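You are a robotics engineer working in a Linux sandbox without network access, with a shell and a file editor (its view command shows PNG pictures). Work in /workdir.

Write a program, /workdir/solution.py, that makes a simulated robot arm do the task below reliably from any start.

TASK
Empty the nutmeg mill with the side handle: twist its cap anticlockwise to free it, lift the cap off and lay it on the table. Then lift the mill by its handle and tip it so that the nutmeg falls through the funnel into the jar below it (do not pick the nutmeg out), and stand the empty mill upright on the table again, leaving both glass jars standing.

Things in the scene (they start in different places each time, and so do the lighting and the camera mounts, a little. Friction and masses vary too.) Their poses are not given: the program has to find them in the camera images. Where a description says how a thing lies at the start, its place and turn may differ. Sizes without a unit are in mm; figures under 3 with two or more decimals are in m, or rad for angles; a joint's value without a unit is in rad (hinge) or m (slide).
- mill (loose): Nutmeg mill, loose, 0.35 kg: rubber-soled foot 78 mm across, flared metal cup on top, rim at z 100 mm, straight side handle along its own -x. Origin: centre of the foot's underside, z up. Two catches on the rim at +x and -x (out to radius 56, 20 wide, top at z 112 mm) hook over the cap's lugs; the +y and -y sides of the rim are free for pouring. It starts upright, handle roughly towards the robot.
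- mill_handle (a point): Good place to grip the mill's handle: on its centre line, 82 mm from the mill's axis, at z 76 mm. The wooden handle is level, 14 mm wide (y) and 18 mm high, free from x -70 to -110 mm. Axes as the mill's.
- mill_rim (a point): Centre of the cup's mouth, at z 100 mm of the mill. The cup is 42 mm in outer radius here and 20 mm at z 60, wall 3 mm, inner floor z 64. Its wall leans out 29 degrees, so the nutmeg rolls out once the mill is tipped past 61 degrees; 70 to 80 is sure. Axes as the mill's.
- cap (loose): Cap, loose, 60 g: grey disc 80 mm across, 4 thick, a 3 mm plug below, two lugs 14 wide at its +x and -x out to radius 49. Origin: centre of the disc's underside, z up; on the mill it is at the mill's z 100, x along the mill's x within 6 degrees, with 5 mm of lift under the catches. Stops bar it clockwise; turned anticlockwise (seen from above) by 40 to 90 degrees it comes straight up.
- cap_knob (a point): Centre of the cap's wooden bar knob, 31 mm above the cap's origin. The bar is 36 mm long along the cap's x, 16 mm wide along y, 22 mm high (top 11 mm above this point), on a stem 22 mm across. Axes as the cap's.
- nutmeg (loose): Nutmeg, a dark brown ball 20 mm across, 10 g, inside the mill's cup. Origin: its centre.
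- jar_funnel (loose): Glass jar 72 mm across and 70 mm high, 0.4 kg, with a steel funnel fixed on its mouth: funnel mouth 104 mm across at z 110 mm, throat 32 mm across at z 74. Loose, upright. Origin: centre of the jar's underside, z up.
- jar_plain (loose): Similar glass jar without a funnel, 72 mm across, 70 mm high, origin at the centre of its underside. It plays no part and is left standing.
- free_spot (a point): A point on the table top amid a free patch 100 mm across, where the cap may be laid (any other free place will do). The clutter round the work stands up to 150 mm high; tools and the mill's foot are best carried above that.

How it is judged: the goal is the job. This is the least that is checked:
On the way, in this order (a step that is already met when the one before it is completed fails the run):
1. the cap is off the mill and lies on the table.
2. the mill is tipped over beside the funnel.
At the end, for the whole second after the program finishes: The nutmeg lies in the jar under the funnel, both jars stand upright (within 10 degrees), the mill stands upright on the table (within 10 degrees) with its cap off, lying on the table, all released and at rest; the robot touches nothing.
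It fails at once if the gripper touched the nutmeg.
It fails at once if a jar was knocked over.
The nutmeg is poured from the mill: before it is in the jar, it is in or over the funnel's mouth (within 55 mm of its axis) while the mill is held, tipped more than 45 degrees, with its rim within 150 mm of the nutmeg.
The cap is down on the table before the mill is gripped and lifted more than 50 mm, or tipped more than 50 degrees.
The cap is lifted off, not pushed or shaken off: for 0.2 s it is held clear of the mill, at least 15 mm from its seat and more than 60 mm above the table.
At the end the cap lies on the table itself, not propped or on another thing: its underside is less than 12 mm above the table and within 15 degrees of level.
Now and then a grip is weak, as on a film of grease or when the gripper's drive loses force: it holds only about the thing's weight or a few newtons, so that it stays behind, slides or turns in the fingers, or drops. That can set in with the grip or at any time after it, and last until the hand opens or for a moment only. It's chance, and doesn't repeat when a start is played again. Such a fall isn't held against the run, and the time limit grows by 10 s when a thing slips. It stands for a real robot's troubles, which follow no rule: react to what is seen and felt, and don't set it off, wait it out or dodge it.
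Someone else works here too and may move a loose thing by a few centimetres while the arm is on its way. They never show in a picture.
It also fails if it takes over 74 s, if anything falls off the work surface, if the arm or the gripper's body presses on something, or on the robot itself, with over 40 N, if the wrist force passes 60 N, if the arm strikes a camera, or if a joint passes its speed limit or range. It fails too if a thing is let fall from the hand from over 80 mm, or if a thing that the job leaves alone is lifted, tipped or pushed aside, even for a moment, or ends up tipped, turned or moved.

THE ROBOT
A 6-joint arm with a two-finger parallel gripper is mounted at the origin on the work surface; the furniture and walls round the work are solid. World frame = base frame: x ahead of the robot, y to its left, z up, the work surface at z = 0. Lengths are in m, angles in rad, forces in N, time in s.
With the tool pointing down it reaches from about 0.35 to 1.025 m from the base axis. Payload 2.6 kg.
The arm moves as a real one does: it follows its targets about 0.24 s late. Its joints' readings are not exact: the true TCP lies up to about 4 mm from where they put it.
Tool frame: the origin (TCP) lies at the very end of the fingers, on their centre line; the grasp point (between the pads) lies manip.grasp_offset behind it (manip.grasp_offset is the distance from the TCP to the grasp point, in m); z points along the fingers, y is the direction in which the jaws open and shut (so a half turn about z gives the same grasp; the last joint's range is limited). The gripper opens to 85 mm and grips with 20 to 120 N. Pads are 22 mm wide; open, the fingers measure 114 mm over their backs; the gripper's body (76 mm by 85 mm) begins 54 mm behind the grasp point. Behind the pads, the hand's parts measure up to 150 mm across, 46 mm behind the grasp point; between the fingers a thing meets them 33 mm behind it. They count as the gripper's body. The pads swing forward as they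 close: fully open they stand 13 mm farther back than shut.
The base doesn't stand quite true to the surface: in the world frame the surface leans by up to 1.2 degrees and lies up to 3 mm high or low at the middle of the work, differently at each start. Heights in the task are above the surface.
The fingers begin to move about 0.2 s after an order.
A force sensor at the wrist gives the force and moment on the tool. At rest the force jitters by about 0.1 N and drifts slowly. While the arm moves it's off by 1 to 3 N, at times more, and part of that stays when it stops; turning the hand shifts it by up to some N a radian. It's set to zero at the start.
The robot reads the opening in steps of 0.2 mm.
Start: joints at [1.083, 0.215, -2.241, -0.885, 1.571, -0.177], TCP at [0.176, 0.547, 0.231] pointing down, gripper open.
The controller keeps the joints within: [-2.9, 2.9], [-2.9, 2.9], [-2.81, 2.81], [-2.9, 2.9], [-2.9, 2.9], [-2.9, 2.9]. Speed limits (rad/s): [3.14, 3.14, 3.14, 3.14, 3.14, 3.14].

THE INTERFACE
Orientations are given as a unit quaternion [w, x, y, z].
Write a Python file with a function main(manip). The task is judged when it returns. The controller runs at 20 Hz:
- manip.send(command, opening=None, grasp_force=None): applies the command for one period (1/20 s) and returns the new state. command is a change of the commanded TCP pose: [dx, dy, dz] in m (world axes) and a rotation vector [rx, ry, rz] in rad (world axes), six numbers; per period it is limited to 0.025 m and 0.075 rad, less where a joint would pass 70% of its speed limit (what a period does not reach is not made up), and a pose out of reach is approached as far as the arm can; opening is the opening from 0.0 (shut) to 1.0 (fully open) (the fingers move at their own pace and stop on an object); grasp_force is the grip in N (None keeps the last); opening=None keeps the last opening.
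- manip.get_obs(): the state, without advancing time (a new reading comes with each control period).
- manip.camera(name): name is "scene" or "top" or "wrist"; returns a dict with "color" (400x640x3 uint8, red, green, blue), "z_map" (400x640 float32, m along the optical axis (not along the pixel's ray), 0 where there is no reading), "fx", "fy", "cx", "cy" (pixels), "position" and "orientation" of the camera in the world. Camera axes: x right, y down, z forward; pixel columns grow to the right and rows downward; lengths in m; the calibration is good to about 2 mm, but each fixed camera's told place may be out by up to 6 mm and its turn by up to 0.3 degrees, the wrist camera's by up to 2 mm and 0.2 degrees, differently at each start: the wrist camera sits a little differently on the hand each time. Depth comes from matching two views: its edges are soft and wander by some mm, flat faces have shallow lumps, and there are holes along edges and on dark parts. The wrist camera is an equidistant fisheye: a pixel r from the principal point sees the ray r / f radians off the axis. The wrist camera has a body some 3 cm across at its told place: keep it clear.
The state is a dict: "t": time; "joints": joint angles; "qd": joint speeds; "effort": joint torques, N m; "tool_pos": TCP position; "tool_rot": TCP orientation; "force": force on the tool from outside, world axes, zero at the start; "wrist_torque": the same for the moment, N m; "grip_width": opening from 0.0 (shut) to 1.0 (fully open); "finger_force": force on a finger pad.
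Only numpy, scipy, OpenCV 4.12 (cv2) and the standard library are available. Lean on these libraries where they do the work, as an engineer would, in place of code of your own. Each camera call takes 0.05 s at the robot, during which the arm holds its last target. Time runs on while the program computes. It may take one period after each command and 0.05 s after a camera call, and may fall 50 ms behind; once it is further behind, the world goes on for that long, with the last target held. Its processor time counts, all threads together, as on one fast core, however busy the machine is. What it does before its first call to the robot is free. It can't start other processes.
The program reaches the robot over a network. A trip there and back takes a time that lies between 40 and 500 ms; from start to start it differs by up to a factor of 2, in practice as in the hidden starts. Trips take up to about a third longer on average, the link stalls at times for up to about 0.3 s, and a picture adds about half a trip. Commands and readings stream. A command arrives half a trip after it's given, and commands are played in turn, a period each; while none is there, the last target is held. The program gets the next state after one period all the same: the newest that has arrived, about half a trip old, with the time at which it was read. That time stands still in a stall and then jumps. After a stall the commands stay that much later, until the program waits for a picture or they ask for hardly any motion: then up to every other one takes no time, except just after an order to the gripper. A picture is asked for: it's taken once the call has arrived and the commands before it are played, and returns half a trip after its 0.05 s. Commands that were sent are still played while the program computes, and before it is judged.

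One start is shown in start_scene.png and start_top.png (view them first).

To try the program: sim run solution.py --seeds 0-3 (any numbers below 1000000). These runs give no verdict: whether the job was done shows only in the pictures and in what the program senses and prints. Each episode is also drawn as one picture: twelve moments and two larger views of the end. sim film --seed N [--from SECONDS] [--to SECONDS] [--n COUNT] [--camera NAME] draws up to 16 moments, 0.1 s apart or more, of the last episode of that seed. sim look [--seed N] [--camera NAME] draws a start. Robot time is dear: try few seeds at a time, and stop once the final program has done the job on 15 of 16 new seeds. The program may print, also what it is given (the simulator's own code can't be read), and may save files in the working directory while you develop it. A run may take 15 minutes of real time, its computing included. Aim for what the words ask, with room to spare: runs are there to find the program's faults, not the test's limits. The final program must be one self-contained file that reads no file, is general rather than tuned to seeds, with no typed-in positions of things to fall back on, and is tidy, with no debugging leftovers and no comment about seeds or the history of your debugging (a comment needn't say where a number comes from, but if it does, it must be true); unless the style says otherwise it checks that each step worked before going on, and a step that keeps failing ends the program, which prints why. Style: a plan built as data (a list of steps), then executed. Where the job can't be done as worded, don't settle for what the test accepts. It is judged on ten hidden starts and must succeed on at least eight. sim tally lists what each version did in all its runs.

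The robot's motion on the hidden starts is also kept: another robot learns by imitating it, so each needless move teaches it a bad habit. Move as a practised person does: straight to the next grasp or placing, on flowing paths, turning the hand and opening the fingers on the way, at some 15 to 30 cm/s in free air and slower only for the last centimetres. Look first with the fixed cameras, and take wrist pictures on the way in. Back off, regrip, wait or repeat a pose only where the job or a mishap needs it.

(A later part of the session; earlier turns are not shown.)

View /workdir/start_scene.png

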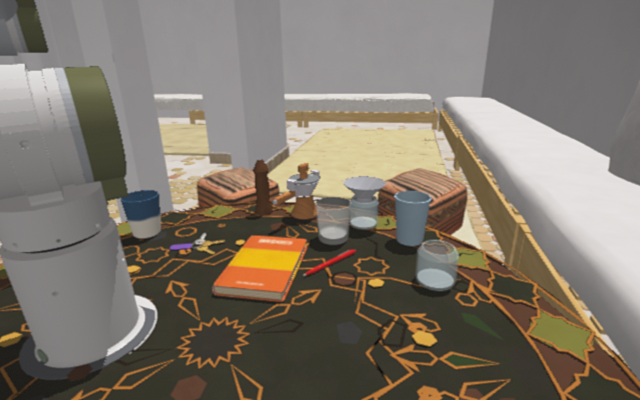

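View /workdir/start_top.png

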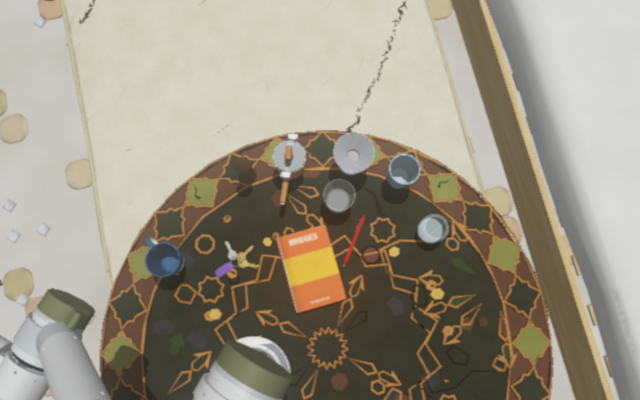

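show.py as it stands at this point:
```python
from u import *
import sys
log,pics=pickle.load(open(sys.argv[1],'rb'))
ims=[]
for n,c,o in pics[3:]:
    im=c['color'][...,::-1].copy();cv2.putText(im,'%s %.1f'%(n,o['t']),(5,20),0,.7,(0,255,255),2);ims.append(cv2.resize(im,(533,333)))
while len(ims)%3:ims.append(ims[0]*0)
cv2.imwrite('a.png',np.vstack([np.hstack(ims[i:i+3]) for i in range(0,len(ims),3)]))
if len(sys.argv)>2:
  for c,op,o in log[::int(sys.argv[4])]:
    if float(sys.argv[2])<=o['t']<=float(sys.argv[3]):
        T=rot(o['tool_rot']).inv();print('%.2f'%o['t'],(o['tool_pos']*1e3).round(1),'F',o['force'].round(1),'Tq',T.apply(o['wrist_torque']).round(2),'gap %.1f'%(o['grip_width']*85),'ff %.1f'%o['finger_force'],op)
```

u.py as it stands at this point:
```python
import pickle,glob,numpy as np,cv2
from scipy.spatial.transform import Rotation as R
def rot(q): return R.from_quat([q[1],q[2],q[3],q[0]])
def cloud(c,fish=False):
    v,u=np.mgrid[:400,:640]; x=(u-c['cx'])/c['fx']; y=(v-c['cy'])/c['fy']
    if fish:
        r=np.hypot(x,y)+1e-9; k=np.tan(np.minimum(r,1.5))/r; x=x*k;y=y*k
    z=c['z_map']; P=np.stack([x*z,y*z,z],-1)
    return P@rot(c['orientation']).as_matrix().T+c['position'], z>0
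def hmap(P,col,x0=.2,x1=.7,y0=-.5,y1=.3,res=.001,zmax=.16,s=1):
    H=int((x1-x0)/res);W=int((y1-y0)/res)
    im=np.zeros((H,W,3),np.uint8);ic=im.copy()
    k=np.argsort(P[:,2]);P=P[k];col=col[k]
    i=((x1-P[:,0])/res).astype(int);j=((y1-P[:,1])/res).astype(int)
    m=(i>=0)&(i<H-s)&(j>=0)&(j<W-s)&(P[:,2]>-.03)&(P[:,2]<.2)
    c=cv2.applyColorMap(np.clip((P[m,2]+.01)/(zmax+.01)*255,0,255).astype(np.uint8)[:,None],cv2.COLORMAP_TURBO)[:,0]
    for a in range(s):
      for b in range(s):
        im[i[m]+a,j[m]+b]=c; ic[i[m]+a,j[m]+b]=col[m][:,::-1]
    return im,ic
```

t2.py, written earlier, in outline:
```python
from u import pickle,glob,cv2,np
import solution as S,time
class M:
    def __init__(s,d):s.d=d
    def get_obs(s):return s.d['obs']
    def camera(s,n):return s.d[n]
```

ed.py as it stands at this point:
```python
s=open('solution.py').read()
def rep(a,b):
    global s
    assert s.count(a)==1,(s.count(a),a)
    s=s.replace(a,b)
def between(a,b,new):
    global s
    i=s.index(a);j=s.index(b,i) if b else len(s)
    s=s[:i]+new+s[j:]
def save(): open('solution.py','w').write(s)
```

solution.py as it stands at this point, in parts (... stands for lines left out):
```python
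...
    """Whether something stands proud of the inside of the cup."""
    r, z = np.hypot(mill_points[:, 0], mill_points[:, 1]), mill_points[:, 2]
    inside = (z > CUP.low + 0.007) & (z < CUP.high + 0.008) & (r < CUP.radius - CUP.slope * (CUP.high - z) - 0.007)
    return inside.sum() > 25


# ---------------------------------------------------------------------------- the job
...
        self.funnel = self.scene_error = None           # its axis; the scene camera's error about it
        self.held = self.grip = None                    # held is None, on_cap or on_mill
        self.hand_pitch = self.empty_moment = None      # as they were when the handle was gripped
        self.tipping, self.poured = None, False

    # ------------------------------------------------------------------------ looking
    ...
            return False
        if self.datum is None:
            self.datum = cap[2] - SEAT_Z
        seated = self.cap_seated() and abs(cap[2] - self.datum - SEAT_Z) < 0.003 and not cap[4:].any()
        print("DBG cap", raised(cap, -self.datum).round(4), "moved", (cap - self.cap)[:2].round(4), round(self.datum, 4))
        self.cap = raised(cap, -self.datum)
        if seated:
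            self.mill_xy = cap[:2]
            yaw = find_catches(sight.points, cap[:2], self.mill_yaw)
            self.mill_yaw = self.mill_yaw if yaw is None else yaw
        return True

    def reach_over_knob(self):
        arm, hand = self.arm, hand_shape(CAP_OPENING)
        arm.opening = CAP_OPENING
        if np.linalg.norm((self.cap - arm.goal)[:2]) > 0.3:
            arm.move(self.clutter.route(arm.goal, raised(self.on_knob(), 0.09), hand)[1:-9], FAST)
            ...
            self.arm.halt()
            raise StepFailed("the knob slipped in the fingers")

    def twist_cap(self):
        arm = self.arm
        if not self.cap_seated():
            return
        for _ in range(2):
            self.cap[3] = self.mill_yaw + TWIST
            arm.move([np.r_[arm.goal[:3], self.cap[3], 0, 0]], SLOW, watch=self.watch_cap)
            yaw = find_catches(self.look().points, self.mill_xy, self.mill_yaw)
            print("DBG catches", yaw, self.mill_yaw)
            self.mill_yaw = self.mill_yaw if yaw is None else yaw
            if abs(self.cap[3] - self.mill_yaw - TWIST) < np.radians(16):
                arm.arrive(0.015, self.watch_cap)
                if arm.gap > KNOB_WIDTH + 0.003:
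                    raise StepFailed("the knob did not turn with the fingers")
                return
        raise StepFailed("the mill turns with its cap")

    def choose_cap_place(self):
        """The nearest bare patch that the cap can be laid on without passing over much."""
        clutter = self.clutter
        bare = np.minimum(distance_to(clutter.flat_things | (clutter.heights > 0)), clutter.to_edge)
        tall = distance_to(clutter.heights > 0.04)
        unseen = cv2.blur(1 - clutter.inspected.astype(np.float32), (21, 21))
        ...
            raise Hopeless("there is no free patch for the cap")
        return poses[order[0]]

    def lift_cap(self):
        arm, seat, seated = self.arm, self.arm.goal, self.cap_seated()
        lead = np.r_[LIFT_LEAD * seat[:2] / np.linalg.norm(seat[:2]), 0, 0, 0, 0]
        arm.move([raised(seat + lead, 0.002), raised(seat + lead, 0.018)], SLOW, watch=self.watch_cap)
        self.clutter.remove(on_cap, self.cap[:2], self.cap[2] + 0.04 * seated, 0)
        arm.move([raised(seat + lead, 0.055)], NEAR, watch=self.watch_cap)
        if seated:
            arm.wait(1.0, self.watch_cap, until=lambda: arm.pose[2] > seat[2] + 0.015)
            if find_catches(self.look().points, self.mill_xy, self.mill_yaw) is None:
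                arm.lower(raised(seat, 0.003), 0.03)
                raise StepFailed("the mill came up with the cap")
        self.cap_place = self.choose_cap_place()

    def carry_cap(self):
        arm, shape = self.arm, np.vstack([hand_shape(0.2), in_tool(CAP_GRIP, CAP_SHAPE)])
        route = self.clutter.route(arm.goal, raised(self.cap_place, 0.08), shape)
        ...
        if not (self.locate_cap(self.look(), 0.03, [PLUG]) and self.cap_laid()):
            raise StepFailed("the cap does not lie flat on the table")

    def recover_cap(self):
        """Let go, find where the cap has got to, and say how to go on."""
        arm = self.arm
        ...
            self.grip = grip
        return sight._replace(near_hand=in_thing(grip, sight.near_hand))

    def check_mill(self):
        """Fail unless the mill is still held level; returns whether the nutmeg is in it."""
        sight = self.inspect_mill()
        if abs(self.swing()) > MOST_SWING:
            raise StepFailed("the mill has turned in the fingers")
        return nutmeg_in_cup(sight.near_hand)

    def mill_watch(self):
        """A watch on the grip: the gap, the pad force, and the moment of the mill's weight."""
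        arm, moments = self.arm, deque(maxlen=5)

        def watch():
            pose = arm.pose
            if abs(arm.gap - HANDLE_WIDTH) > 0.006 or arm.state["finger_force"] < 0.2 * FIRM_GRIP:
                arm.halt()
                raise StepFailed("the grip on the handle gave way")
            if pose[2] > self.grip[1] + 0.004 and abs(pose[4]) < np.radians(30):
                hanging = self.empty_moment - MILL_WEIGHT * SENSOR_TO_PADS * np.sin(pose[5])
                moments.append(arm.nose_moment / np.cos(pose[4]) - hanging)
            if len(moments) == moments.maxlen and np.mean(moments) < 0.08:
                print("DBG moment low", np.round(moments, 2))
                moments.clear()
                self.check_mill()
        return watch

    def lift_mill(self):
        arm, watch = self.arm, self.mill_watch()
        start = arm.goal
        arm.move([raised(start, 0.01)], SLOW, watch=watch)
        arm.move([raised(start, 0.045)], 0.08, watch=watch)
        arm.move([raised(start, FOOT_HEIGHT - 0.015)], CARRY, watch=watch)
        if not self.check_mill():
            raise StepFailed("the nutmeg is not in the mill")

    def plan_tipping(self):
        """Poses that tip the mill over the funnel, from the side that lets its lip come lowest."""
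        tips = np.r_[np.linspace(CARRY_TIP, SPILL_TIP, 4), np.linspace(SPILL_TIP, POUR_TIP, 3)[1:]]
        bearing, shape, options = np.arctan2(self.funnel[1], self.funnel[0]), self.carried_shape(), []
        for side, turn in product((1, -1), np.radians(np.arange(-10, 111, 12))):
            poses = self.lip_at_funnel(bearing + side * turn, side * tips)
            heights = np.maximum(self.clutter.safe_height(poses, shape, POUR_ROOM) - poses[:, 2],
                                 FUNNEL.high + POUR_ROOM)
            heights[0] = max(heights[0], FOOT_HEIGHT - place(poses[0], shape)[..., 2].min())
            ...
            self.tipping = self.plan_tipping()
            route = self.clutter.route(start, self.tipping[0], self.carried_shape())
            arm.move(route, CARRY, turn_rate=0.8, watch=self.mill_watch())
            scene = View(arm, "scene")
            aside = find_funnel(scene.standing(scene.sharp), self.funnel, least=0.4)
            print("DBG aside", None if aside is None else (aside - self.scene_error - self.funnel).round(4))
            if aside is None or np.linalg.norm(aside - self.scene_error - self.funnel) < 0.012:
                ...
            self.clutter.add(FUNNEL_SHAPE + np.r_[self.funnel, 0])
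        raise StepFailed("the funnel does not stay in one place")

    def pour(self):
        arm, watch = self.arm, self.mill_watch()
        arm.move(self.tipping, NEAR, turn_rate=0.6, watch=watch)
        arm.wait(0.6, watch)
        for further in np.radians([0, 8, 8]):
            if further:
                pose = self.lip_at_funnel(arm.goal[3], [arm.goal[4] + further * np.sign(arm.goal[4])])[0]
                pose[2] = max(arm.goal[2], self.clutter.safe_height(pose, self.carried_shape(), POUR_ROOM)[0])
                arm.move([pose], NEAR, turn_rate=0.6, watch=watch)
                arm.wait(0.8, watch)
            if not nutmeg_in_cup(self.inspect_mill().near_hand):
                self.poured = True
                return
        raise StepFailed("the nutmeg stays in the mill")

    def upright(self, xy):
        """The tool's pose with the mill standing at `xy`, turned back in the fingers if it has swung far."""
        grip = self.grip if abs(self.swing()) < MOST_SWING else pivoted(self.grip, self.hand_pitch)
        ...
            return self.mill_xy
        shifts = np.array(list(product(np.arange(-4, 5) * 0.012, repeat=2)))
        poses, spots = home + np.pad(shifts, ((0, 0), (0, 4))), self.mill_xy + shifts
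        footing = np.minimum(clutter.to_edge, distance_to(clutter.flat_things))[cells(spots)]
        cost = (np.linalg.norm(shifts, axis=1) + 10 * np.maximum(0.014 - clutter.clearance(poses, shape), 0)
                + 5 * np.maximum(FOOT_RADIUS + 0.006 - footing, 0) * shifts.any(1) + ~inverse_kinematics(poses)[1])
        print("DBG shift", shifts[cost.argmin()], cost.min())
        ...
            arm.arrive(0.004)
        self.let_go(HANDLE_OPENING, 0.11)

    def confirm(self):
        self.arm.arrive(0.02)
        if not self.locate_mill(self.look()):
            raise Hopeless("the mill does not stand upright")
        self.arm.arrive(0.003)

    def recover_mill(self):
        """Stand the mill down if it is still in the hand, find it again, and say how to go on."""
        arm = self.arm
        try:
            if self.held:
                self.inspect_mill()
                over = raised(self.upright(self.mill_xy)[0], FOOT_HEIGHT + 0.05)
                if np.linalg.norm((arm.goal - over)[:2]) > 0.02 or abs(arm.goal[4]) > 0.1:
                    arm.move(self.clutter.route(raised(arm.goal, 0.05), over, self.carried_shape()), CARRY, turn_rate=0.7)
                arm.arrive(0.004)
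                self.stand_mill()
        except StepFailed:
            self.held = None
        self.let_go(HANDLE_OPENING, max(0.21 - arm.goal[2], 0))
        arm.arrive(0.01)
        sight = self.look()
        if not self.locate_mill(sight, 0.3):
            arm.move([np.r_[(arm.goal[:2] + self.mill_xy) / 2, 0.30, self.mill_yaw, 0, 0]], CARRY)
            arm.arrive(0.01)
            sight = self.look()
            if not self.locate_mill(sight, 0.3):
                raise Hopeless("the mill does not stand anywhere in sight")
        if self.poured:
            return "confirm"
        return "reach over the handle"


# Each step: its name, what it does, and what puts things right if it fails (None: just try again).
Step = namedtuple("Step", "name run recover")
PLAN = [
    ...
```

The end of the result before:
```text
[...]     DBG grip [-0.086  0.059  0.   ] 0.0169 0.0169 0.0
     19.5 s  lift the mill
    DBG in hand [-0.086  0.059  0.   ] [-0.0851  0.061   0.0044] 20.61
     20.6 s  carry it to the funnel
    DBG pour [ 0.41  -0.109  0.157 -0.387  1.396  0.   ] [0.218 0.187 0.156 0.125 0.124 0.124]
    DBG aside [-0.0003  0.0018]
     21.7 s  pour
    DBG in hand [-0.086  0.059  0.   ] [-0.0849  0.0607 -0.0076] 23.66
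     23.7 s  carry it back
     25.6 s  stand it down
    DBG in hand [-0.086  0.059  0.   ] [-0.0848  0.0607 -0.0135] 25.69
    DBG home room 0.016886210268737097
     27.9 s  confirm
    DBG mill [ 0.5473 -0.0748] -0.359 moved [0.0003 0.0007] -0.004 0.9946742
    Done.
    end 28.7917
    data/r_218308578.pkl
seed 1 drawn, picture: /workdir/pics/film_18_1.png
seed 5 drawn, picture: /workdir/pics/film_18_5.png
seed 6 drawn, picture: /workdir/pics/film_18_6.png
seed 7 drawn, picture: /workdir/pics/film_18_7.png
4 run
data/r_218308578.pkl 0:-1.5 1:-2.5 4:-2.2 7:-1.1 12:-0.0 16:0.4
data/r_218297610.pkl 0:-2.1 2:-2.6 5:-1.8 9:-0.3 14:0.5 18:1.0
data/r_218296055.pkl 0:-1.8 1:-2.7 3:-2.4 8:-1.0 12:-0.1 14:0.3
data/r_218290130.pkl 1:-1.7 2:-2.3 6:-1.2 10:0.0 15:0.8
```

```bash
cd /workdir; python3 show.py data/r_218308578.pkl 14.2 16 1; cat > crop.py <<'E'
from u import *
import sys,re
txt=open('runs.log').read()
runs=re.findall(r'seed (\d+): (?:ran|stopped)(?:(?!\nseed \d+: ).)*?(data/r_\d+\.pkl)',txt,re.S)[-int(sys.argv[1]):]
import solution as S
from t2 import M
T=[]
for seed,f in runs:
    log,pics=pickle.load(open(f,'rb'));sc,top=pics[-2][1],pics[-1][1];w=pics[-3][1]
    a=S.Arm(M({'obs':pics[0][2],'top':top}));v=S.View(a,'top');xy=S.match_rings(v.standing(v.valid),S.FUNNEL_RINGS)[0]
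    p=rot(sc['orientation']).inv().apply(np.r_[xy,.05]-sc['position']);u,vv=int(p[0]/p[2]*sc['fx']+sc['cx']),int(p[1]/p[2]*sc['fy']+sc['cy'])
    im=np.hstack([cv2.resize(sc['color'][max(vv-40,0):vv+40,u-40:u+40],(240,240),interpolation=2),cv2.resize(w['color'],(384,240),interpolation=3),cv2.resize(top['color'][100:300,180:500],(384,240))])[...,::-1].copy()
    cv2.putText(im,seed,(5,20),0,.7,(0,255,255),2);T.append(im)
if len(T)%2:T.append(T[0]*0)
cv2.imwrite('b.png',np.vstack([np.hstack(T[i:i+2]) for i in range(0,len(T),2)]))
E
python3 crop.py 7
```

View /workdir/b.png

```text
14.23 [467.2 -50.   67.8] F [-0.8 -0.6 -0.1] Tq [-0.05 -0.01  0.  ] gap 28.9 ff 0.0 0.0
14.28 [466.9 -49.6  67. ] F [-0.8 -0.5  0.2] Tq [-0.03 -0.01  0.01] gap 28.9 ff 0.0 0.0
14.33 [466.7 -49.1  66.4] F [-0.3 -0.7  0.1] Tq [-0.04  0.01  0.  ] gap 28.9 ff 0.0 0.0
14.38 [466.6 -48.7  66. ] F [-0.3 -0.5 -0.2] Tq [-0.04 -0.01  0.  ] gap 28.9 ff 0.0 0.0
14.43 [466.5 -48.4  65.8] F [-0.3 -0.7 -0.1] Tq [-0.04  0.    0.  ] gap 28.9 ff 0.0 0.0
14.49 [466.4 -48.1  65.6] F [-0.4 -0.6 -0.2] Tq [-0.03  0.    0.  ] gap 24.2 ff 0.0 0.0
14.53 [466.3 -48.   65.5] F [-0.3 -0.5 -0.2] Tq [-0.04  0.01  0.  ] gap 18.2 ff 0.0 0.0
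14.58 [466.4 -48.   65.6] F [-0.8 -0.2  3.7] Tq [-0.09 -0.05 -0.01] gap 12.0 ff 104.3 0.0
14.63 [466.5 -48.   65.6] F [-1.2 -1.   2.3] Tq [-0.18 -0.09  0.04] gap 11.8 ff 107.3 0.0
14.68 [466.4 -48.   65.6] F [-2.1 -0.8  4. ] Tq [-0.18 -0.25  0.03] gap 11.8 ff 107.5 0.0
14.73 [466.4 -47.9  65.6] F [-2.7 -0.9  5. ] Tq [-0.24 -0.32  0.04] gap 11.8 ff 107.6 0.0
14.79 [466.4 -47.9  65.5] F [-1.8 -1.   4.4] Tq [-0.19 -0.2   0.03] gap 11.8 ff 107.7 0.0
14.84 [466.4 -47.8  65.4] F [-0.1 -1.5  0.7] Tq [-0.18  0.05  0.04] gap 13.1 ff 45.2 0.0
14.88 [466.2 -47.6  65.2] F [ 0.2 -1.4  0.2] Tq [-0.14  0.15  0.04] gap 13.6 ff 21.0 0.0
15.30 [465.2 -47.1  71.2] F [ 0.  -0.6 -3. ] Tq [-0.05 -0.22 -0.  ] gap 11.7 ff 109.2 0.0
15.34 [465.1 -47.1  71.4] F [-0.1 -0.5 -3.1] Tq [-0.03 -0.23  0.01] gap 11.7 ff 109.2 0.0
15.40 [465.3 -47.2  71.7] F [-0.1 -0.5 -2.7] Tq [-0.04 -0.22  0.01] gap 11.7 ff 109.2 0.0
15.44 [465.3 -47.1  71.6] F [ 0.1 -0.3 -3.3] Tq [-0.02 -0.21  0.01] gap 11.7 ff 109.2 0.34
15.49 [465.1 -47.1  71.3] F [-0.6 -0.4 -3. ] Tq [-0.06 -0.29  0.01] gap 11.7 ff 109.2 0.34
15.54 [465.5 -47.1  70.6] F [-0.7  0.  -1.3] Tq [ 0.01 -0.13 -0.  ] gap 11.7 ff 109.4 0.34
15.60 [465.7 -47.4  69.5] F [-1.7 -0.3  1.5] Tq [-0.04  0.01  0.01] gap 11.7 ff 109.9 0.34
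15.63 [465.8 -47.3  68.9] F [-1.8 -0.4  2.9] Tq [-0.07  0.1   0.03] gap 11.7 ff 110.1 0.34
15.70 [465.7 -47.3  67.8] F [ 0.7 -0.8  0.5] Tq [-0.04  0.04  0.01] gap 15.3 ff 0.0 0.34
15.74 [464.9 -47.1  66.5] F [-0.1 -0.3 -0.7] Tq [-0.03 -0.02  0.  ] gap 21.3 ff 0.0 0.34
15.80 [464.8 -47.   65.8] F [-0.1 -0.1 -0.3] Tq [-0.02  0.   -0.  ] gap 28.4 ff 0.0 0.34
15.83 [464.9 -47.   65.7] F [ 0.  -0.1  0.1] Tq [-0.02  0.01 -0.01] gap 28.9 ff 0.0 0.34
15.90 [464.7 -47.   65.3] F [-0.4  0.3 -0.1] Tq [-0.02 -0.01 -0.  ] gap 28.9 ff 0.0 0.34
15.94 [464.7 -47.   65.2] F [-0.3  0.1  0.1] Tq [-0.02  0.   -0.  ] gap 28.9 ff 0.0 0.34
15.99 [464.7 -47.   65.1] F [-0.3  0.1  0.1] Tq [-0.03  0.01  0.01] gap 28.9 ff 0.0 0.34
```

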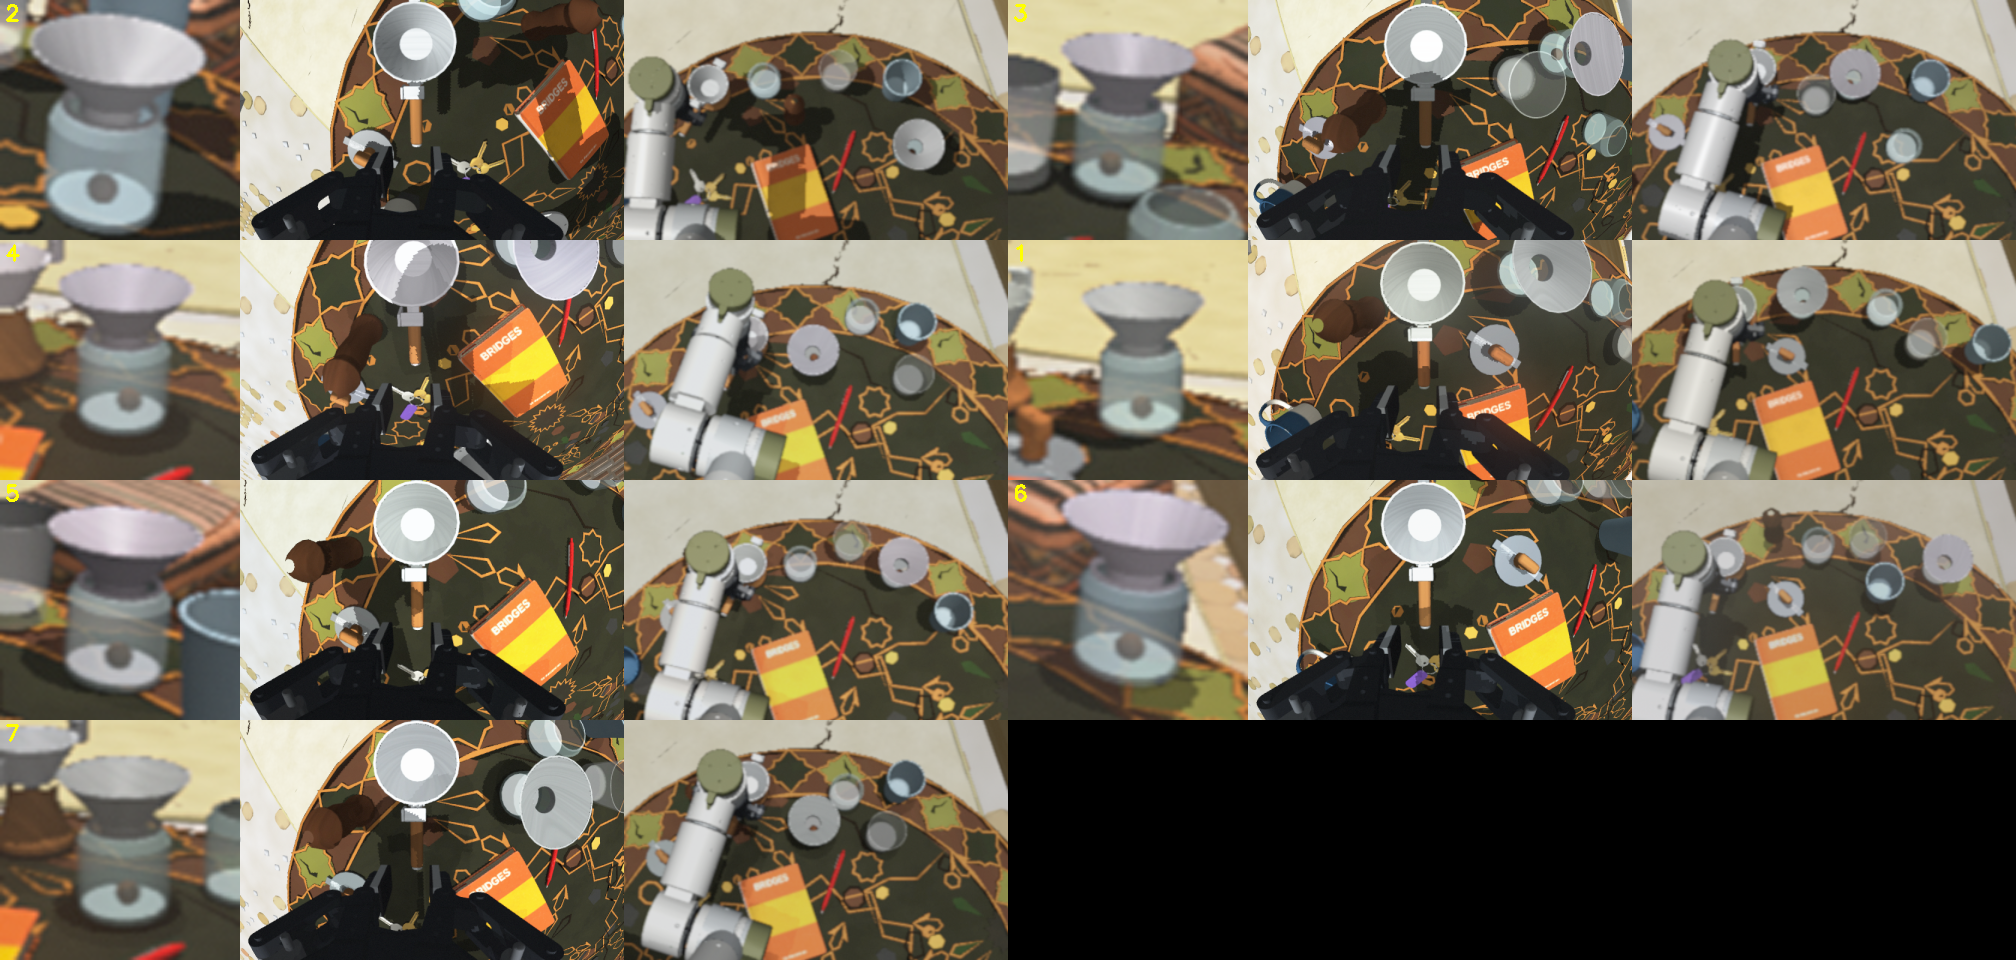

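```bash
cd /workdir; python3 - <<'E'
from ed import *
between('    def twist_cap','    def choose_cap_place','''    def twist_cap(self):
        arm = self.arm
        if not self.cap_seated():
            return
        # The twist ends by taking up the joints' friction, so that the cap then rises straight past the catches.
        taut = arm.goal[:3] + np.r_[LIFT_LEAD * self.mill_xy / np.linalg.norm(self.mill_xy), LIFT_LEAD / 2]
        for _ in range(2):
            self.cap[3] = self.mill_yaw + TWIST
            arm.move([np.r_[arm.goal[:3], self.cap[3] - 0.1, 0, 0], np.r_[taut, self.cap[3], 0, 0]],
                     SLOW, watch=self.watch_cap)
            yaw = find_catches(self.look().points, self.mill_xy, self.mill_yaw)
            print("DBG catches", yaw, self.mill_yaw)
            self.mill_yaw = self.mill_yaw if yaw is None else yaw
            if abs(self.cap[3] - self.mill_yaw - TWIST) < np.radians(16):
                arm.arrive(0.015, self.watch_cap)
                if arm.gap > KNOB_WIDTH + 0.003:
                    raise StepFailed("the knob did not turn with the fingers")
                return
        raise StepFailed("the mill turns with its cap")

''')
between('    def lift_cap','    def carry_cap','''    def lift_cap(self):
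        arm, start = self.arm, self.arm.goal
        on_the_mill = np.linalg.norm(self.cap[:2] - self.mill_xy) < 0.03
        arm.move([raised(start, 0.016)], SLOW, watch=self.watch_cap)
        self.clutter.remove(on_cap, self.cap[:2], self.cap[2] + 0.04 * on_the_mill, 0)
        arm.move([raised(start, 0.055)], NEAR, watch=self.watch_cap)
        if on_the_mill:
            arm.wait(1.0, self.watch_cap, until=lambda: arm.pose[2] > start[2] + 0.013)
            if find_catches(self.look().points, self.mill_xy, self.mill_yaw) is None:
                arm.lower(start, 0.03)
                raise StepFailed("the mill came up with the cap")
        self.cap_place = self.choose_cap_place()

''')
between('        seated = self.cap_seated() and','    def reach_over_knob','''        print("DBG cap", raised(cap, -self.datum).round(4), "moved", (cap - self.cap)[:2].round(4), round(self.datum, 4))
        self.cap = raised(cap, -self.datum)
        if abs(self.cap[2] - SEAT_Z) < 0.003 and not cap[4:].any():
            yaw = find_catches(sight.points, cap[:2], self.mill_yaw)
            if yaw is not None:
                self.mill_xy, self.mill_yaw = cap[:2], yaw
            elif np.linalg.norm(cap[:2] - self.mill_xy) < 0.06:
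                self.mill_xy = cap[:2]
        return True

''')
between('    def recover_cap','    # ----','''    def search(self, found, about):
        """Look from where the hand is, then from higher up round `about`, until `found` says yes."""
        arm, bearing = self.arm, np.arctan2(about[1], about[0])
        for xy in (None, about, 0.42 * about / np.linalg.norm(about)):
            if xy is not None:
                arm.move([np.r_[xy, 0.32, bearing, 0, 0]], FAST)
            arm.arrive(0.015)
            if found(self.look()):
                return True
        return False

    def recover_cap(self):
        """Let go, find where the cap has got to, and say how to go on."""
        last = self.arm.pose
        self.let_go(CAP_OPENING, max(0.22 - last[2], 0))
        heights = np.arange(PLUG, 0.125, 0.012)
        if not self.search(lambda sight: self.locate_cap(sight, 0.3, heights), (last[:2] + self.cap[:2]) / 2):
            raise Hopeless("the cap is nowhere to be seen with its knob up")
        return "reach over the handle" if self.cap_laid() else "reach over the knob"

''')
between('    def check_mill','    def plan_tipping','''    def check_mill(self):
        """Fail unless the mill is still held firmly and level; returns whether the nutmeg is in it."""
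        arm = self.arm
        try:
            sight = self.inspect_mill()
            if abs(self.swing()) > MOST_SWING:
                raise StepFailed("the mill has turned in the fingers")
            if arm.state["finger_force"] < FIRM_GRIP / 2:
                raise StepFailed("the grip on the handle has given way")
        except StepFailed:
            arm.halt()
            raise
        return nutmeg_in_cup(sight.near_hand)

    def mill_watch(self):
        """A watch that looks at the mill when the gap, the pad force or the moment of its weight is amiss."""
        arm, moments = self.arm, deque(maxlen=5)

        def watch():
            pose = arm.pose
            if pose[2] > self.grip[1] + 0.004 and abs(pose[4]) < np.radians(30):
                hanging = self.empty_moment - MILL_WEIGHT * SENSOR_TO_PADS * np.sin(pose[5])
                moments.append(arm.nose_moment / np.cos(pose[4]) - hanging)
            limp = len(moments) == moments.maxlen and np.mean(moments) < 0.08
            if limp or arm.gap < HANDLE_WIDTH / 2 or arm.state["finger_force"] < FIRM_GRIP / 2:
                print("DBG alarm", np.round(moments, 2), arm.gap, arm.state["finger_force"])
                moments.clear()
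                self.check_mill()
        return watch

    def lift_mill(self):
        arm, watch = self.arm, self.mill_watch()
        start = arm.goal
        arm.move([raised(start, 0.01)], SLOW, watch=watch)
        arm.move([raised(start, 0.045)], 0.08, watch=watch)
        arm.move([raised(start, FOOT_HEIGHT - 0.015)], CARRY, watch=watch)
        self.spilt = not self.check_mill()
        if self.spilt:
            raise StepFailed("the nutmeg is not in the mill")

''')
rep('self.tipping, self.poured = None, False','self.tipping = self.before_pour = None          # the pour\'s poses; the scene camera\'s view before it\n        self.poured = self.spilt = False')
rep('            scene = View(arm, "scene")\n','            self.before_pour = scene = View(arm, "scene")\n')
between('    def pour(self)','    def upright','''    def pour(self):
        arm = self.arm
        arm.move(self.tipping, NEAR, turn_rate=0.6)
        for _ in range(3):
            arm.wait(0.6)
            if not nutmeg_in_cup(self.inspect_mill().near_hand):
                self.poured = True
                return
            steeper = self.lip_at_funnel(arm.goal[3], [arm.goal[4] + np.sign(arm.goal[4]) * np.radians(6)])[0]
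            steeper[2] = max(arm.goal[2], self.clutter.safe_height(steeper, self.carried_shape(), POUR_ROOM)[0])
            arm.move([steeper], NEAR, turn_rate=0.6)
        raise StepFailed("the nutmeg stays in the mill")

''')
rep('''        arm, watch = self.arm, self.mill_watch()
        arm.move(self.tipping[-2::-1]''','''        arm, watch = self.arm, self.mill_watch()
        if abs(self.swing()) > MOST_SWING:
            raise StepFailed("the mill has turned in the fingers")
        arm.move(self.tipping[-2::-1]''')
rep('''        footing = np.minimum(clutter.to_edge, distance_to(clutter.flat_things))[cells(spots)]
''','''        footing = np.minimum(np.minimum(clutter.to_edge, distance_to(clutter.flat_things))[cells(spots)],
                             np.linalg.norm(spots - self.cap[:2], axis=1) - 0.05)
''')
between('    def confirm','# Each step','''    def confirm(self):
        arm = self.arm
        arm.arrive(0.02)
        if not self.search(self.locate_mill, self.mill_xy):
            raise Hopeless("the mill does not stand upright")
        seen = nutmeg_in_jar(self.before_pour, View(arm, "scene"), self.funnel + self.scene_error)
        print("         the nutmeg is in the jar" if seen else "         the nutmeg cannot be made out in the jar")

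    def recover_mill(self):
        """Stand the mill down if it is still in the hand, find it again, and say how to go on."""
        arm = self.arm
        try:
            if self.held:
                if np.linalg.norm((arm.goal - self.upright(self.mill_xy)[0])[:2]) > 0.02:
                    over = raised(self.upright(self.mill_xy)[0], FOOT_HEIGHT + 0.05)
                    route = self.clutter.route(raised(arm.goal, 0.05), over, self.carried_shape())
                    arm.move(route, CARRY, turn_rate=0.7)
                arm.arrive(0.004)
                self.stand_mill()
        except StepFailed as failure:
            print(f"         {failure}")
        self.let_go(HANDLE_OPENING, max(0.2 - arm.goal[2], 0))
        if not self.search(lambda sight: self.locate_mill(sight, 0.3), (arm.goal[:2] + self.mill_xy) / 2):
            raise Hopeless("the mill does not stand anywhere in sight")
        if self.spilt:
            raise Hopeless("the nutmeg has been spilt, and may not be picked up")
        return "confirm" if self.poured else "reach over the handle"


''')
rep('    return inside.sum() > 25\n','''    print("DBG nutmeg points", inside.sum())
    return inside.sum() > 25


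def nutmeg_in_jar(before, after, xy):
    """Whether something brown has turned up between two scene pictures on the floor of the jar at `xy`."""
    shot, floor = after.shot, np.vstack([ring(0.028, z) for z in (0.006, 0.028)]) + np.r_[xy, after.table_z(xy)]
    local = (floor - after.origin) @ after.axes
    pixels = local[:, :2] / local[:, 2:] * [shot["fx"], shot["fy"]] + [shot["cx"], shot["cy"]]
    jar = cv2.fillConvexPoly(np.zeros(after.depth.shape, np.uint8), cv2.convexHull(pixels.astype(np.int32)), 1) > 0
    earlier, later = (cv2.blur(view.shot["color"], (3, 3))[jar] + 1.0 for view in (before, after))
    redder = later[:, 0] / later[:, 2] - earlier[:, 0] / earlier[:, 2]
    print("DBG jar", (redder > 0.1).sum(), jar.sum())
    return (redder > 0.1).sum() >= 12
''')
save()
E
cat > wrap.txt <<'E'


_main = main
def main(manip):
    import pickle, time, traceback
    jobs = []
    init = Job.__init__
    def patched(s, m): init(s, m); jobs.append(s)
    Job.__init__ = patched
    cur = {"name": None, "n": 0, "done": False}
    for i, st in enumerate(PLAN):
        def run(job, st=st):
            cur["name"], cur["n"] = st.name, 0
            st.run(job)
        PLAN[i] = st._replace(run=run)
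    class Rec:
        grasp_offset = manip.grasp_offset
        log, pics, track, left = [], [], [], 0
        def get_obs(s): return manip.get_obs()
        def send(s, c, opening=None, grasp_force=None):
            cur["n"] += 1
            if FAULT and not cur["done"] and (cur["name"], cur["n"]) == FAULT[:2]:
                cur["done"], s.left = True, FAULT[2]; print("INJECT", FAULT, manip.get_obs()["t"])
            if s.left and opening == 0:
                s.left -= 1; opening, grasp_force = FAULT[3], FAULT[4]
            elif opening: s.left = 0
            o = manip.send(c, opening=opening, grasp_force=grasp_force); s.log.append((c, opening, o))
            j = jobs[0]; s.track.append((cur["name"], j.held and j.held.__name__, j.grip, j.arm.level))
            return o
        def camera(s, n):
            c = manip.camera(n); s.pics.append((n, c, manip.get_obs())); return c
    r = Rec()
    try:
        _main(r)
    except Exception:
        print(traceback.format_exc())
    print("end", manip.get_obs()["t"])
    r.camera("scene"); r.camera("top")
    f = "data/r_%d.pkl" % (time.time() * 1000 % 1e9); print(f)
    pickle.dump((r.log, r.pics), open(f, "wb")); j = jobs[0]
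    pickle.dump((r.track, j.clutter.fine, j.arm.lean, j.mill_xy, j.mill_yaw, j.cap, j.funnel), open(f.replace("r_", "k_"), "wb"))
E
cat > go.sh <<'E'
n=dev$3.py; (cat solution.py; echo "FAULT = ${2:-None}"; cat wrap.txt) > $n; sim run $n --seeds $1 | tee -a runs.log
E
cat > clr.py <<'E'
from t2 import *
import sys,re
from scipy.spatial import cKDTree
runs=re.findall(r'seed (\d+): (?:ran|stopped)(?:(?!\nseed \d+: ).)*?(data/r_\d+\.pkl)',open('runs.log').read(),re.S)[-int(sys.argv[1]):]
for seed,f in runs:
    log,pics=pickle.load(open(f,'rb'));track,fine,lean,mxy,myaw,cap,fun=pickle.load(open(f.replace('r_','k_'),'rb'))
    a=S.Arm(M({'obs':log[0][2]}));a.set_lean(lean)
    k=~S.on_mill(S.Rotation.from_euler('z',-myaw).apply(fine-np.r_[mxy,0]))&(np.linalg.norm(fine[:,:2]-cap[:2],axis=1)>.055)
    P=fine[k]-[0,0,.0025];T=cKDTree(P);P=P[T.query_ball_point(P,.007,return_length=True)>4];T=cKDTree(P);out={}
    for (c,op,o),(name,held,grip,level) in zip(log,track):
        a.level=level;a.state=o;sh=S.hand_shape(o['grip_width'])
        if held:sh=np.vstack([sh,S.in_tool(grip,S.CAP_SHAPE if held=='on_cap' else S.MILL_SHAPE)])
        out[name]=min(out.get(name,1),T.query(S.place(a.pose,sh)[0])[0].min())
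    Pp=np.array([o['tool_pos'] for _,_,o in log]);ff=np.array([o['finger_force'] for _,_,o in log])
    i=np.argmax(ff>15)+10;p0=Pp[i];u=p0[:2]/np.linalg.norm(p0[:2]);dev=[]
    for j in range(i,len(Pp)):
        dz=Pp[j,2]-p0[2]
        if dz>.014:break
        if dz>.0003:dev.append('%.0f:%.1f'%(dz*1e3,(Pp[j,:2]-p0[:2])@u*1e3))
    print(seed,{n:round(v*1e3) for n,v in out.items() if v<.02},'| lift',' '.join(dev[-6:]))
E
sh go.sh 8-13 | grep -v "DBG \(survey\|catches\|cap in\|in hand\)"; python3 clr.py 6; python3 crop.py 6
```

View /workdir/b.png

```text
seed 8: ran (25.27 s, 0.42 s of it while the program computed)
  peaks (forces smoothed over 0.04 s; joint_speed as a share of its limit): {'wrist_N': 9.26, 'joint_speed': 0.38}; upsets: ['jar_funnel was moved 16 mm at 12.9 s']
  printed:
      0.0 s  survey
      0.2 s  reach over the knob
    DBG cap [0.4998 0.0433 0.1    0.4446 0.     0.    ] moved [-0.0022  0.0013] 0.0025
      3.1 s  grip the knob
    DBG cap [0.5023 0.0426 0.1003 0.466  0.     0.    ] moved [ 0.0025 -0.0007] 0.0025
      4.8 s  twist the cap
      6.2 s  lift the cap
      7.0 s  carry the cap
      8.0 s  lay the cap down
    DBG cap [0.4104 0.1576 0.0029 1.4708 0.     0.    ] moved [ 0.0004 -0.0004] 0.0025
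     10.3 s  reach over the handle
     11.4 s  grip the handle
    DBG mill [0.5014 0.0415] 0.416 moved [-0.0009 -0.0012] 0.042 0.99649125
    DBG grip [-0.086  0.059  0.   ] 0.03 0.03 0.0
     13.4 s  lift the mill
    DBG nutmeg points 504
     14.7 s  carry it to the funnel
    DBG pour [ 0.483 -0.03   0.157  0.082  1.396  0.   ] [0.218 0.187 0.156 0.125 0.124 0.124]
    DBG aside [0.0087 0.0113]
    DBG pour [ 0.48  -0.041  0.168  0.312  1.396  0.   ] [0.218 0.19  0.162 0.135 0.135 0.135]
    DBG aside [-0.0001 -0.0005]
     16.4 s  pour
    DBG nutmeg points 0
     18.4 s  carry it back
     20.2 s  stand it down
    DBG home room 0.01643357606699403
     22.8 s  confirm
    DBG mill [0.5022 0.0402] 0.397 moved [ 0.0008 -0.0013] -0.019 0.99291986
    DBG jar 27 292
             the nutmeg is in the jar
    Done.
    end 23.625
    data/r_218512157.pkl
seed 9: ran (25.46 s, 0.14 s of it while the program computed)
  peaks (forces smoothed over 0.04 s; joint_speed as a share of its limit): {'wrist_N': 8.95, 'joint_speed': 0.37}; upsets: ['jar_funnel was moved 22 mm at 17.2 s']
  printed:
      0.0 s  survey
      0.3 s  reach over the knob
    DBG cap [0.5122 0.0714 0.1    0.2748 0.     0.    ] moved [-0.0018 -0.0026] 0.0028
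      3.2 s  grip the knob
    DBG cap [0.5121 0.0705 0.1    0.2566 0.     0.    ] moved [-0.0001 -0.001 ] 0.0028
      4.8 s  twist the cap
      6.1 s  lift the cap
      7.0 s  carry the cap
      8.0 s  lay the cap down
    DBG cap [0.4233 0.1616 0.0027 1.1867 0.     0.    ] moved [ 0.0013 -0.0004] 0.0028
     10.5 s  reach over the handle
     11.5 s  grip the handle
    DBG mill [0.5108 0.0691] 0.168 moved [-0.0013 -0.0013] 0.036 0.98941106
    DBG grip [-0.086  0.059  0.   ] 0.03 0.03 0.0
     13.6 s  lift the mill
    DBG nutmeg points 488
     14.8 s  carry it to the funnel
    DBG pour [ 0.414 -0.186  0.157 -0.286  1.396  0.   ] [0.218 0.189 0.16  0.132 0.124 0.124]
    DBG aside [-0.0008 -0.0007]
     16.2 s  pour
    DBG nutmeg points 0
     18.2 s  carry it back
     20.3 s  stand it down
    DBG funnel moved [-0.01968184 -0.0111164 ] 20.5
    DBG home room 0.01604289078792258
     22.9 s  confirm
    DBG mill [0.5117 0.0671] 0.16 moved [ 0.0009 -0.002 ] -0.008 0.99298245
    DBG jar 27 500
             the nutmeg is in the jar
    Done.
    end 23.7833
    data/r_218513082.pkl
seed 10: ran (25.51 s, 0.35 s of it while the program computed)
  peaks (forces smoothed over 0.04 s; joint_speed as a share of its limit): {'wrist_N': 9.55, 'joint_speed': 0.41}
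  printed:
      0.0 s  survey
      0.3 s  reach over the knob
    DBG cap [0.5145 0.0345 0.1    0.2011 0.     0.    ] moved [0.0005 0.0045] 0.0027
      3.4 s  grip the knob
    DBG cap [0.516  0.0335 0.1    0.2104 0.     0.    ] moved [ 0.0015 -0.001 ] 0.0027
      5.1 s  twist the cap
      6.4 s  lift the cap
      7.3 s  carry the cap
      8.4 s  lay the cap down
    DBG cap [0.381  0.1536 0.0026 1.0788 0.     0.    ] moved [-0.001  -0.0004] 0.0027
     10.7 s  reach over the handle
     11.7 s  grip the handle
    DBG mill [0.5144 0.033 ] 0.067 moved [-0.0016 -0.0004] 0.045 0.987594
    DBG grip [-0.086  0.059  0.   ] 0.03 0.03 0.0
     13.9 s  lift the mill
    DBG nutmeg points 472
     15.1 s  carry it to the funnel
    DBG pour [ 0.42  -0.082  0.157 -0.317  1.396  0.   ] [0.218 0.186 0.155 0.124 0.124 0.124]
    DBG aside [-0.0011  0.    ]
     16.4 s  pour
    DBG nutmeg points 0
     18.5 s  carry it back
     20.6 s  stand it down
    DBG home room 0.03
     23.1 s  confirm
    DBG mill [0.5147 0.0339] 0.069 moved [0.0004 0.0008] 0.001 0.9859023
    DBG jar 25 387
             the nutmeg is in the jar
    Done.
    end 23.8833
    data/r_218489314.pkl
seed 11: ran (40.48 s, 0.57 s of it while the program computed)
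  peaks (forces smoothed over 0.04 s; joint_speed as a share of its limit): {'wrist_N': 13.99, 'joint_speed': 0.41}
  printed:
      0.0 s  survey
      0.2 s  reach over the knob
    DBG cap [ 0.5234 -0.0921  0.1    -0.4378  0.      0.    ] moved [0.0054 0.0059] 0.0023
      3.5 s  grip the knob
    DBG cap [ 0.5254 -0.0948  0.0998 -0.4107  0.      0.    ] moved [ 0.002  -0.0028] 0.0023
      5.2 s  twist the cap
      6.6 s  lift the cap
      7.5 s  carry the cap
      8.7 s  lay the cap down
    DBG cap [ 0.411  -0.2372  0.0049  0.6854 -0.0451  0.071 ] moved [ 0.001  -0.0032] 0.0023
             failed: the cap does not lie flat on the table
    DBG cap [ 0.4116 -0.2366  0.0048  0.7428 -0.0282  0.0778] moved [0.0007 0.0005] 0.0023
     12.3 s  reach over the knob
     13.3 s  grip the knob
    DBG cap [ 0.4112 -0.2368  0.0049  0.6591 -0.045   0.0736] moved [-0.0004 -0.0002] 0.0023
     14.9 s  twist the cap
     14.9 s  lift the cap
     15.6 s  carry the cap
     15.8 s  lay the cap down
             failed: the cap does not lie flat on the table
    DBG cap [ 0.4053 -0.2327  0.0048  0.6458 -0.0317  0.0683] moved [-0.0007 -0.0027] 0.0023
     19.9 s  reach over the knob
     20.8 s  grip the knob
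    DBG cap [ 0.4056 -0.2324  0.0046  0.6473 -0.0309  0.0722] moved [0.0003 0.0003] 0.0023
     22.3 s  twist the cap
     22.3 s  lift the cap
     22.9 s  carry the cap
     23.7 s  lay the cap down
    DBG cap [ 0.2952 -0.2871  0.0023  0.6593  0.      0.    ] moved [ 0.0012 -0.0011] 0.0023
     26.1 s  reach over the handle
     27.4 s  grip the handle
    DBG mill [ 0.5247 -0.095 ] -0.413 moved [-0.0008 -0.0001] 0.075 0.99110276
    DBG grip [-0.086  0.059  0.   ] 0.0212 0.0212 0.0
     29.4 s  lift the mill
    DBG nutmeg points 484
     30.6 s  carry it to the funnel
    DBG pour [ 0.473 -0.147  0.157 -0.154  1.396  0.   ] [0.218 0.187 0.157 0.127 0.124 0.124]
    DBG aside [-0.0003 -0.0005]
     31.7 s  pour
    DBG nutmeg points 0
     33.6 s  carry it back
     35.5 s  stand it down
    DBG home room 0.018760585724697437
     38.1 s  confirm
    DBG mill [ 0.5245 -0.096 ] -0.421 moved [-0.0002 -0.001 ] -0.007 0.98402256
    DBG jar 18 369
             the nutmeg is in the jar
    Done.
    end 38.875
    data/r_218540321.pkl
seed 12: ran (28.14 s, 0.26 s of it while the program computed)
  peaks (forces smoothed over 0.04 s; joint_speed as a share of its limit): {'wrist_N': 8.06, 'joint_speed': 0.39}
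  printed:
      0.0 s  survey
      0.3 s  reach over the knob
    DBG cap [ 0.558  -0.0533  0.1    -0.1419  0.      0.    ] moved [-0.004  -0.0033] 0.0023
      3.6 s  grip the knob
    DBG cap [ 0.5619 -0.056   0.1    -0.1344  0.      0.    ] moved [ 0.0039 -0.0027] 0.0023
      5.5 s  twist the cap
      6.9 s  lift the cap
      7.8 s  carry the cap
      9.5 s  lay the cap down
    DBG cap [0.4267 0.1739 0.0032 0.9439 0.     0.    ] moved [ 0.0007 -0.0001] 0.0023
     12.0 s  reach over the handle
     13.1 s  grip the handle
    DBG mill [ 0.5606 -0.0563] -0.16 moved [-0.0013 -0.0003] 0.009 0.9768797
    DBG grip [-0.086  0.059  0.   ] 0.0115 0.0115 0.25
     15.1 s  lift the mill
    DBG nutmeg points 478
     16.3 s  carry it to the funnel
    DBG pour [ 0.265 -0.326  0.157 -1.28  -1.396  0.   ] [0.218 0.186 0.155 0.124 0.124 0.124]
    DBG aside [ 0.0017 -0.0017]
     18.3 s  pour
    DBG nutmeg points 0
     20.3 s  carry it back
     23.1 s  stand it down
    DBG home room 0.011447901361029437
     25.6 s  confirm
    DBG mill [ 0.5607 -0.0557] -0.149 moved [0.0001 0.0006] 0.011 0.9964286
    DBG jar 75 776
             the nutmeg is in the jar
    Done.
    end 26.475
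    data/r_218550380.pkl
seed 13: ran (27.46 s, 0.24 s of it while the program computed)
  peaks (forces smoothed over 0.04 s; joint_speed as a share of its limit): {'wrist_N': 7.22, 'joint_speed': 0.39}; upsets: ['jar_funnel was moved 32 mm at 17.0 s']
  printed:
      0.0 s  survey
      0.2 s  reach over the knob
    DBG cap [0.524  0.0293 0.1    0.0865 0.     0.    ] moved [-0.01    0.0033] 0.0023
      3.1 s  grip the knob
    DBG cap [0.5276 0.0253 0.0998 0.0837 0.     0.    ] moved [ 0.0036 -0.004 ] 0.0023
      4.6 s  twist the cap
      6.0 s  lift the cap
      7.0 s  carry the cap
      8.1 s  lay the cap down
    DBG cap [0.4198 0.1651 0.0033 1.0729 0.     0.    ] moved [ 0.0018 -0.0009] 0.0023
     10.4 s  reach over the handle
     11.4 s  grip the handle
    DBG mill [0.5259 0.0247] 0.052 moved [-0.0017 -0.0006] 0.034 0.98226815
    DBG grip [-0.086  0.059  0.   ] 0.03 0.03 0.0
     13.4 s  lift the mill
    DBG nutmeg points 480
     14.7 s  carry it to the funnel
    DBG pour [ 0.35  -0.367  0.157 -1.21  -1.396  0.   ] [0.218 0.186 0.155 0.124 0.124 0.124]
    DBG aside [-0.0001  0.0012]
     17.0 s  pour
    DBG nutmeg points 0
     19.0 s  carry it back
     22.2 s  stand it down
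    DBG home room 0.02516309212749945
     25.1 s  confirm
    DBG mill [0.526  0.0234] 0.059 moved [ 0.0001 -0.0013] 0.007 0.98941106
    DBG jar 231 628
             the nutmeg is in the jar
    Done.
    end 25.8667
    data/r_218579644.pkl
seed 8 drawn, picture: /workdir/pics/film_24_8.png
seed 9 drawn, picture: /workdir/pics/film_24_9.png
seed 10 drawn, picture: /workdir/pics/film_24_10.png
seed 11 drawn, picture: /workdir/pics/film_24_11.png
seed 12 drawn, picture: /workdir/pics/film_24_12.png
seed 13 drawn, picture: /workdir/pics/film_24_13.png
6 run
8 {'pour': 20, 'carry it back': 19} | lift 0:-0.9 1:-2.0 4:-1.7 6:-0.9 11:0.4
9 {'pour': 15, 'carry it back': 11} | lift 0:-1.0 2:-1.8 5:-0.9 9:0.2 13:0.8
10 {'pour': 18, 'carry it back': 17} | lift 0:-1.1 0:-1.3 5:-1.3 9:-0.2 14:0.9
11 {'lift the cap': 17, 'carry the cap': 14, 'lay the cap down': 8, 'pour': 18, 'carry it back': 17} | lift 0:-0.6 1:-2.0 3:-1.8 8:-0.5 12:0.3
12 {'grip the handle': 15, 'pour': 18, 'carry it back': 18, 'stand it down': 14} | lift 1:-1.1 2:-1.5 6:-0.7 10:0.2
13 {'carry it back': 19} | lift 2:1.0 4:1.5 7:2.0 9:2.2 13:2.3
```

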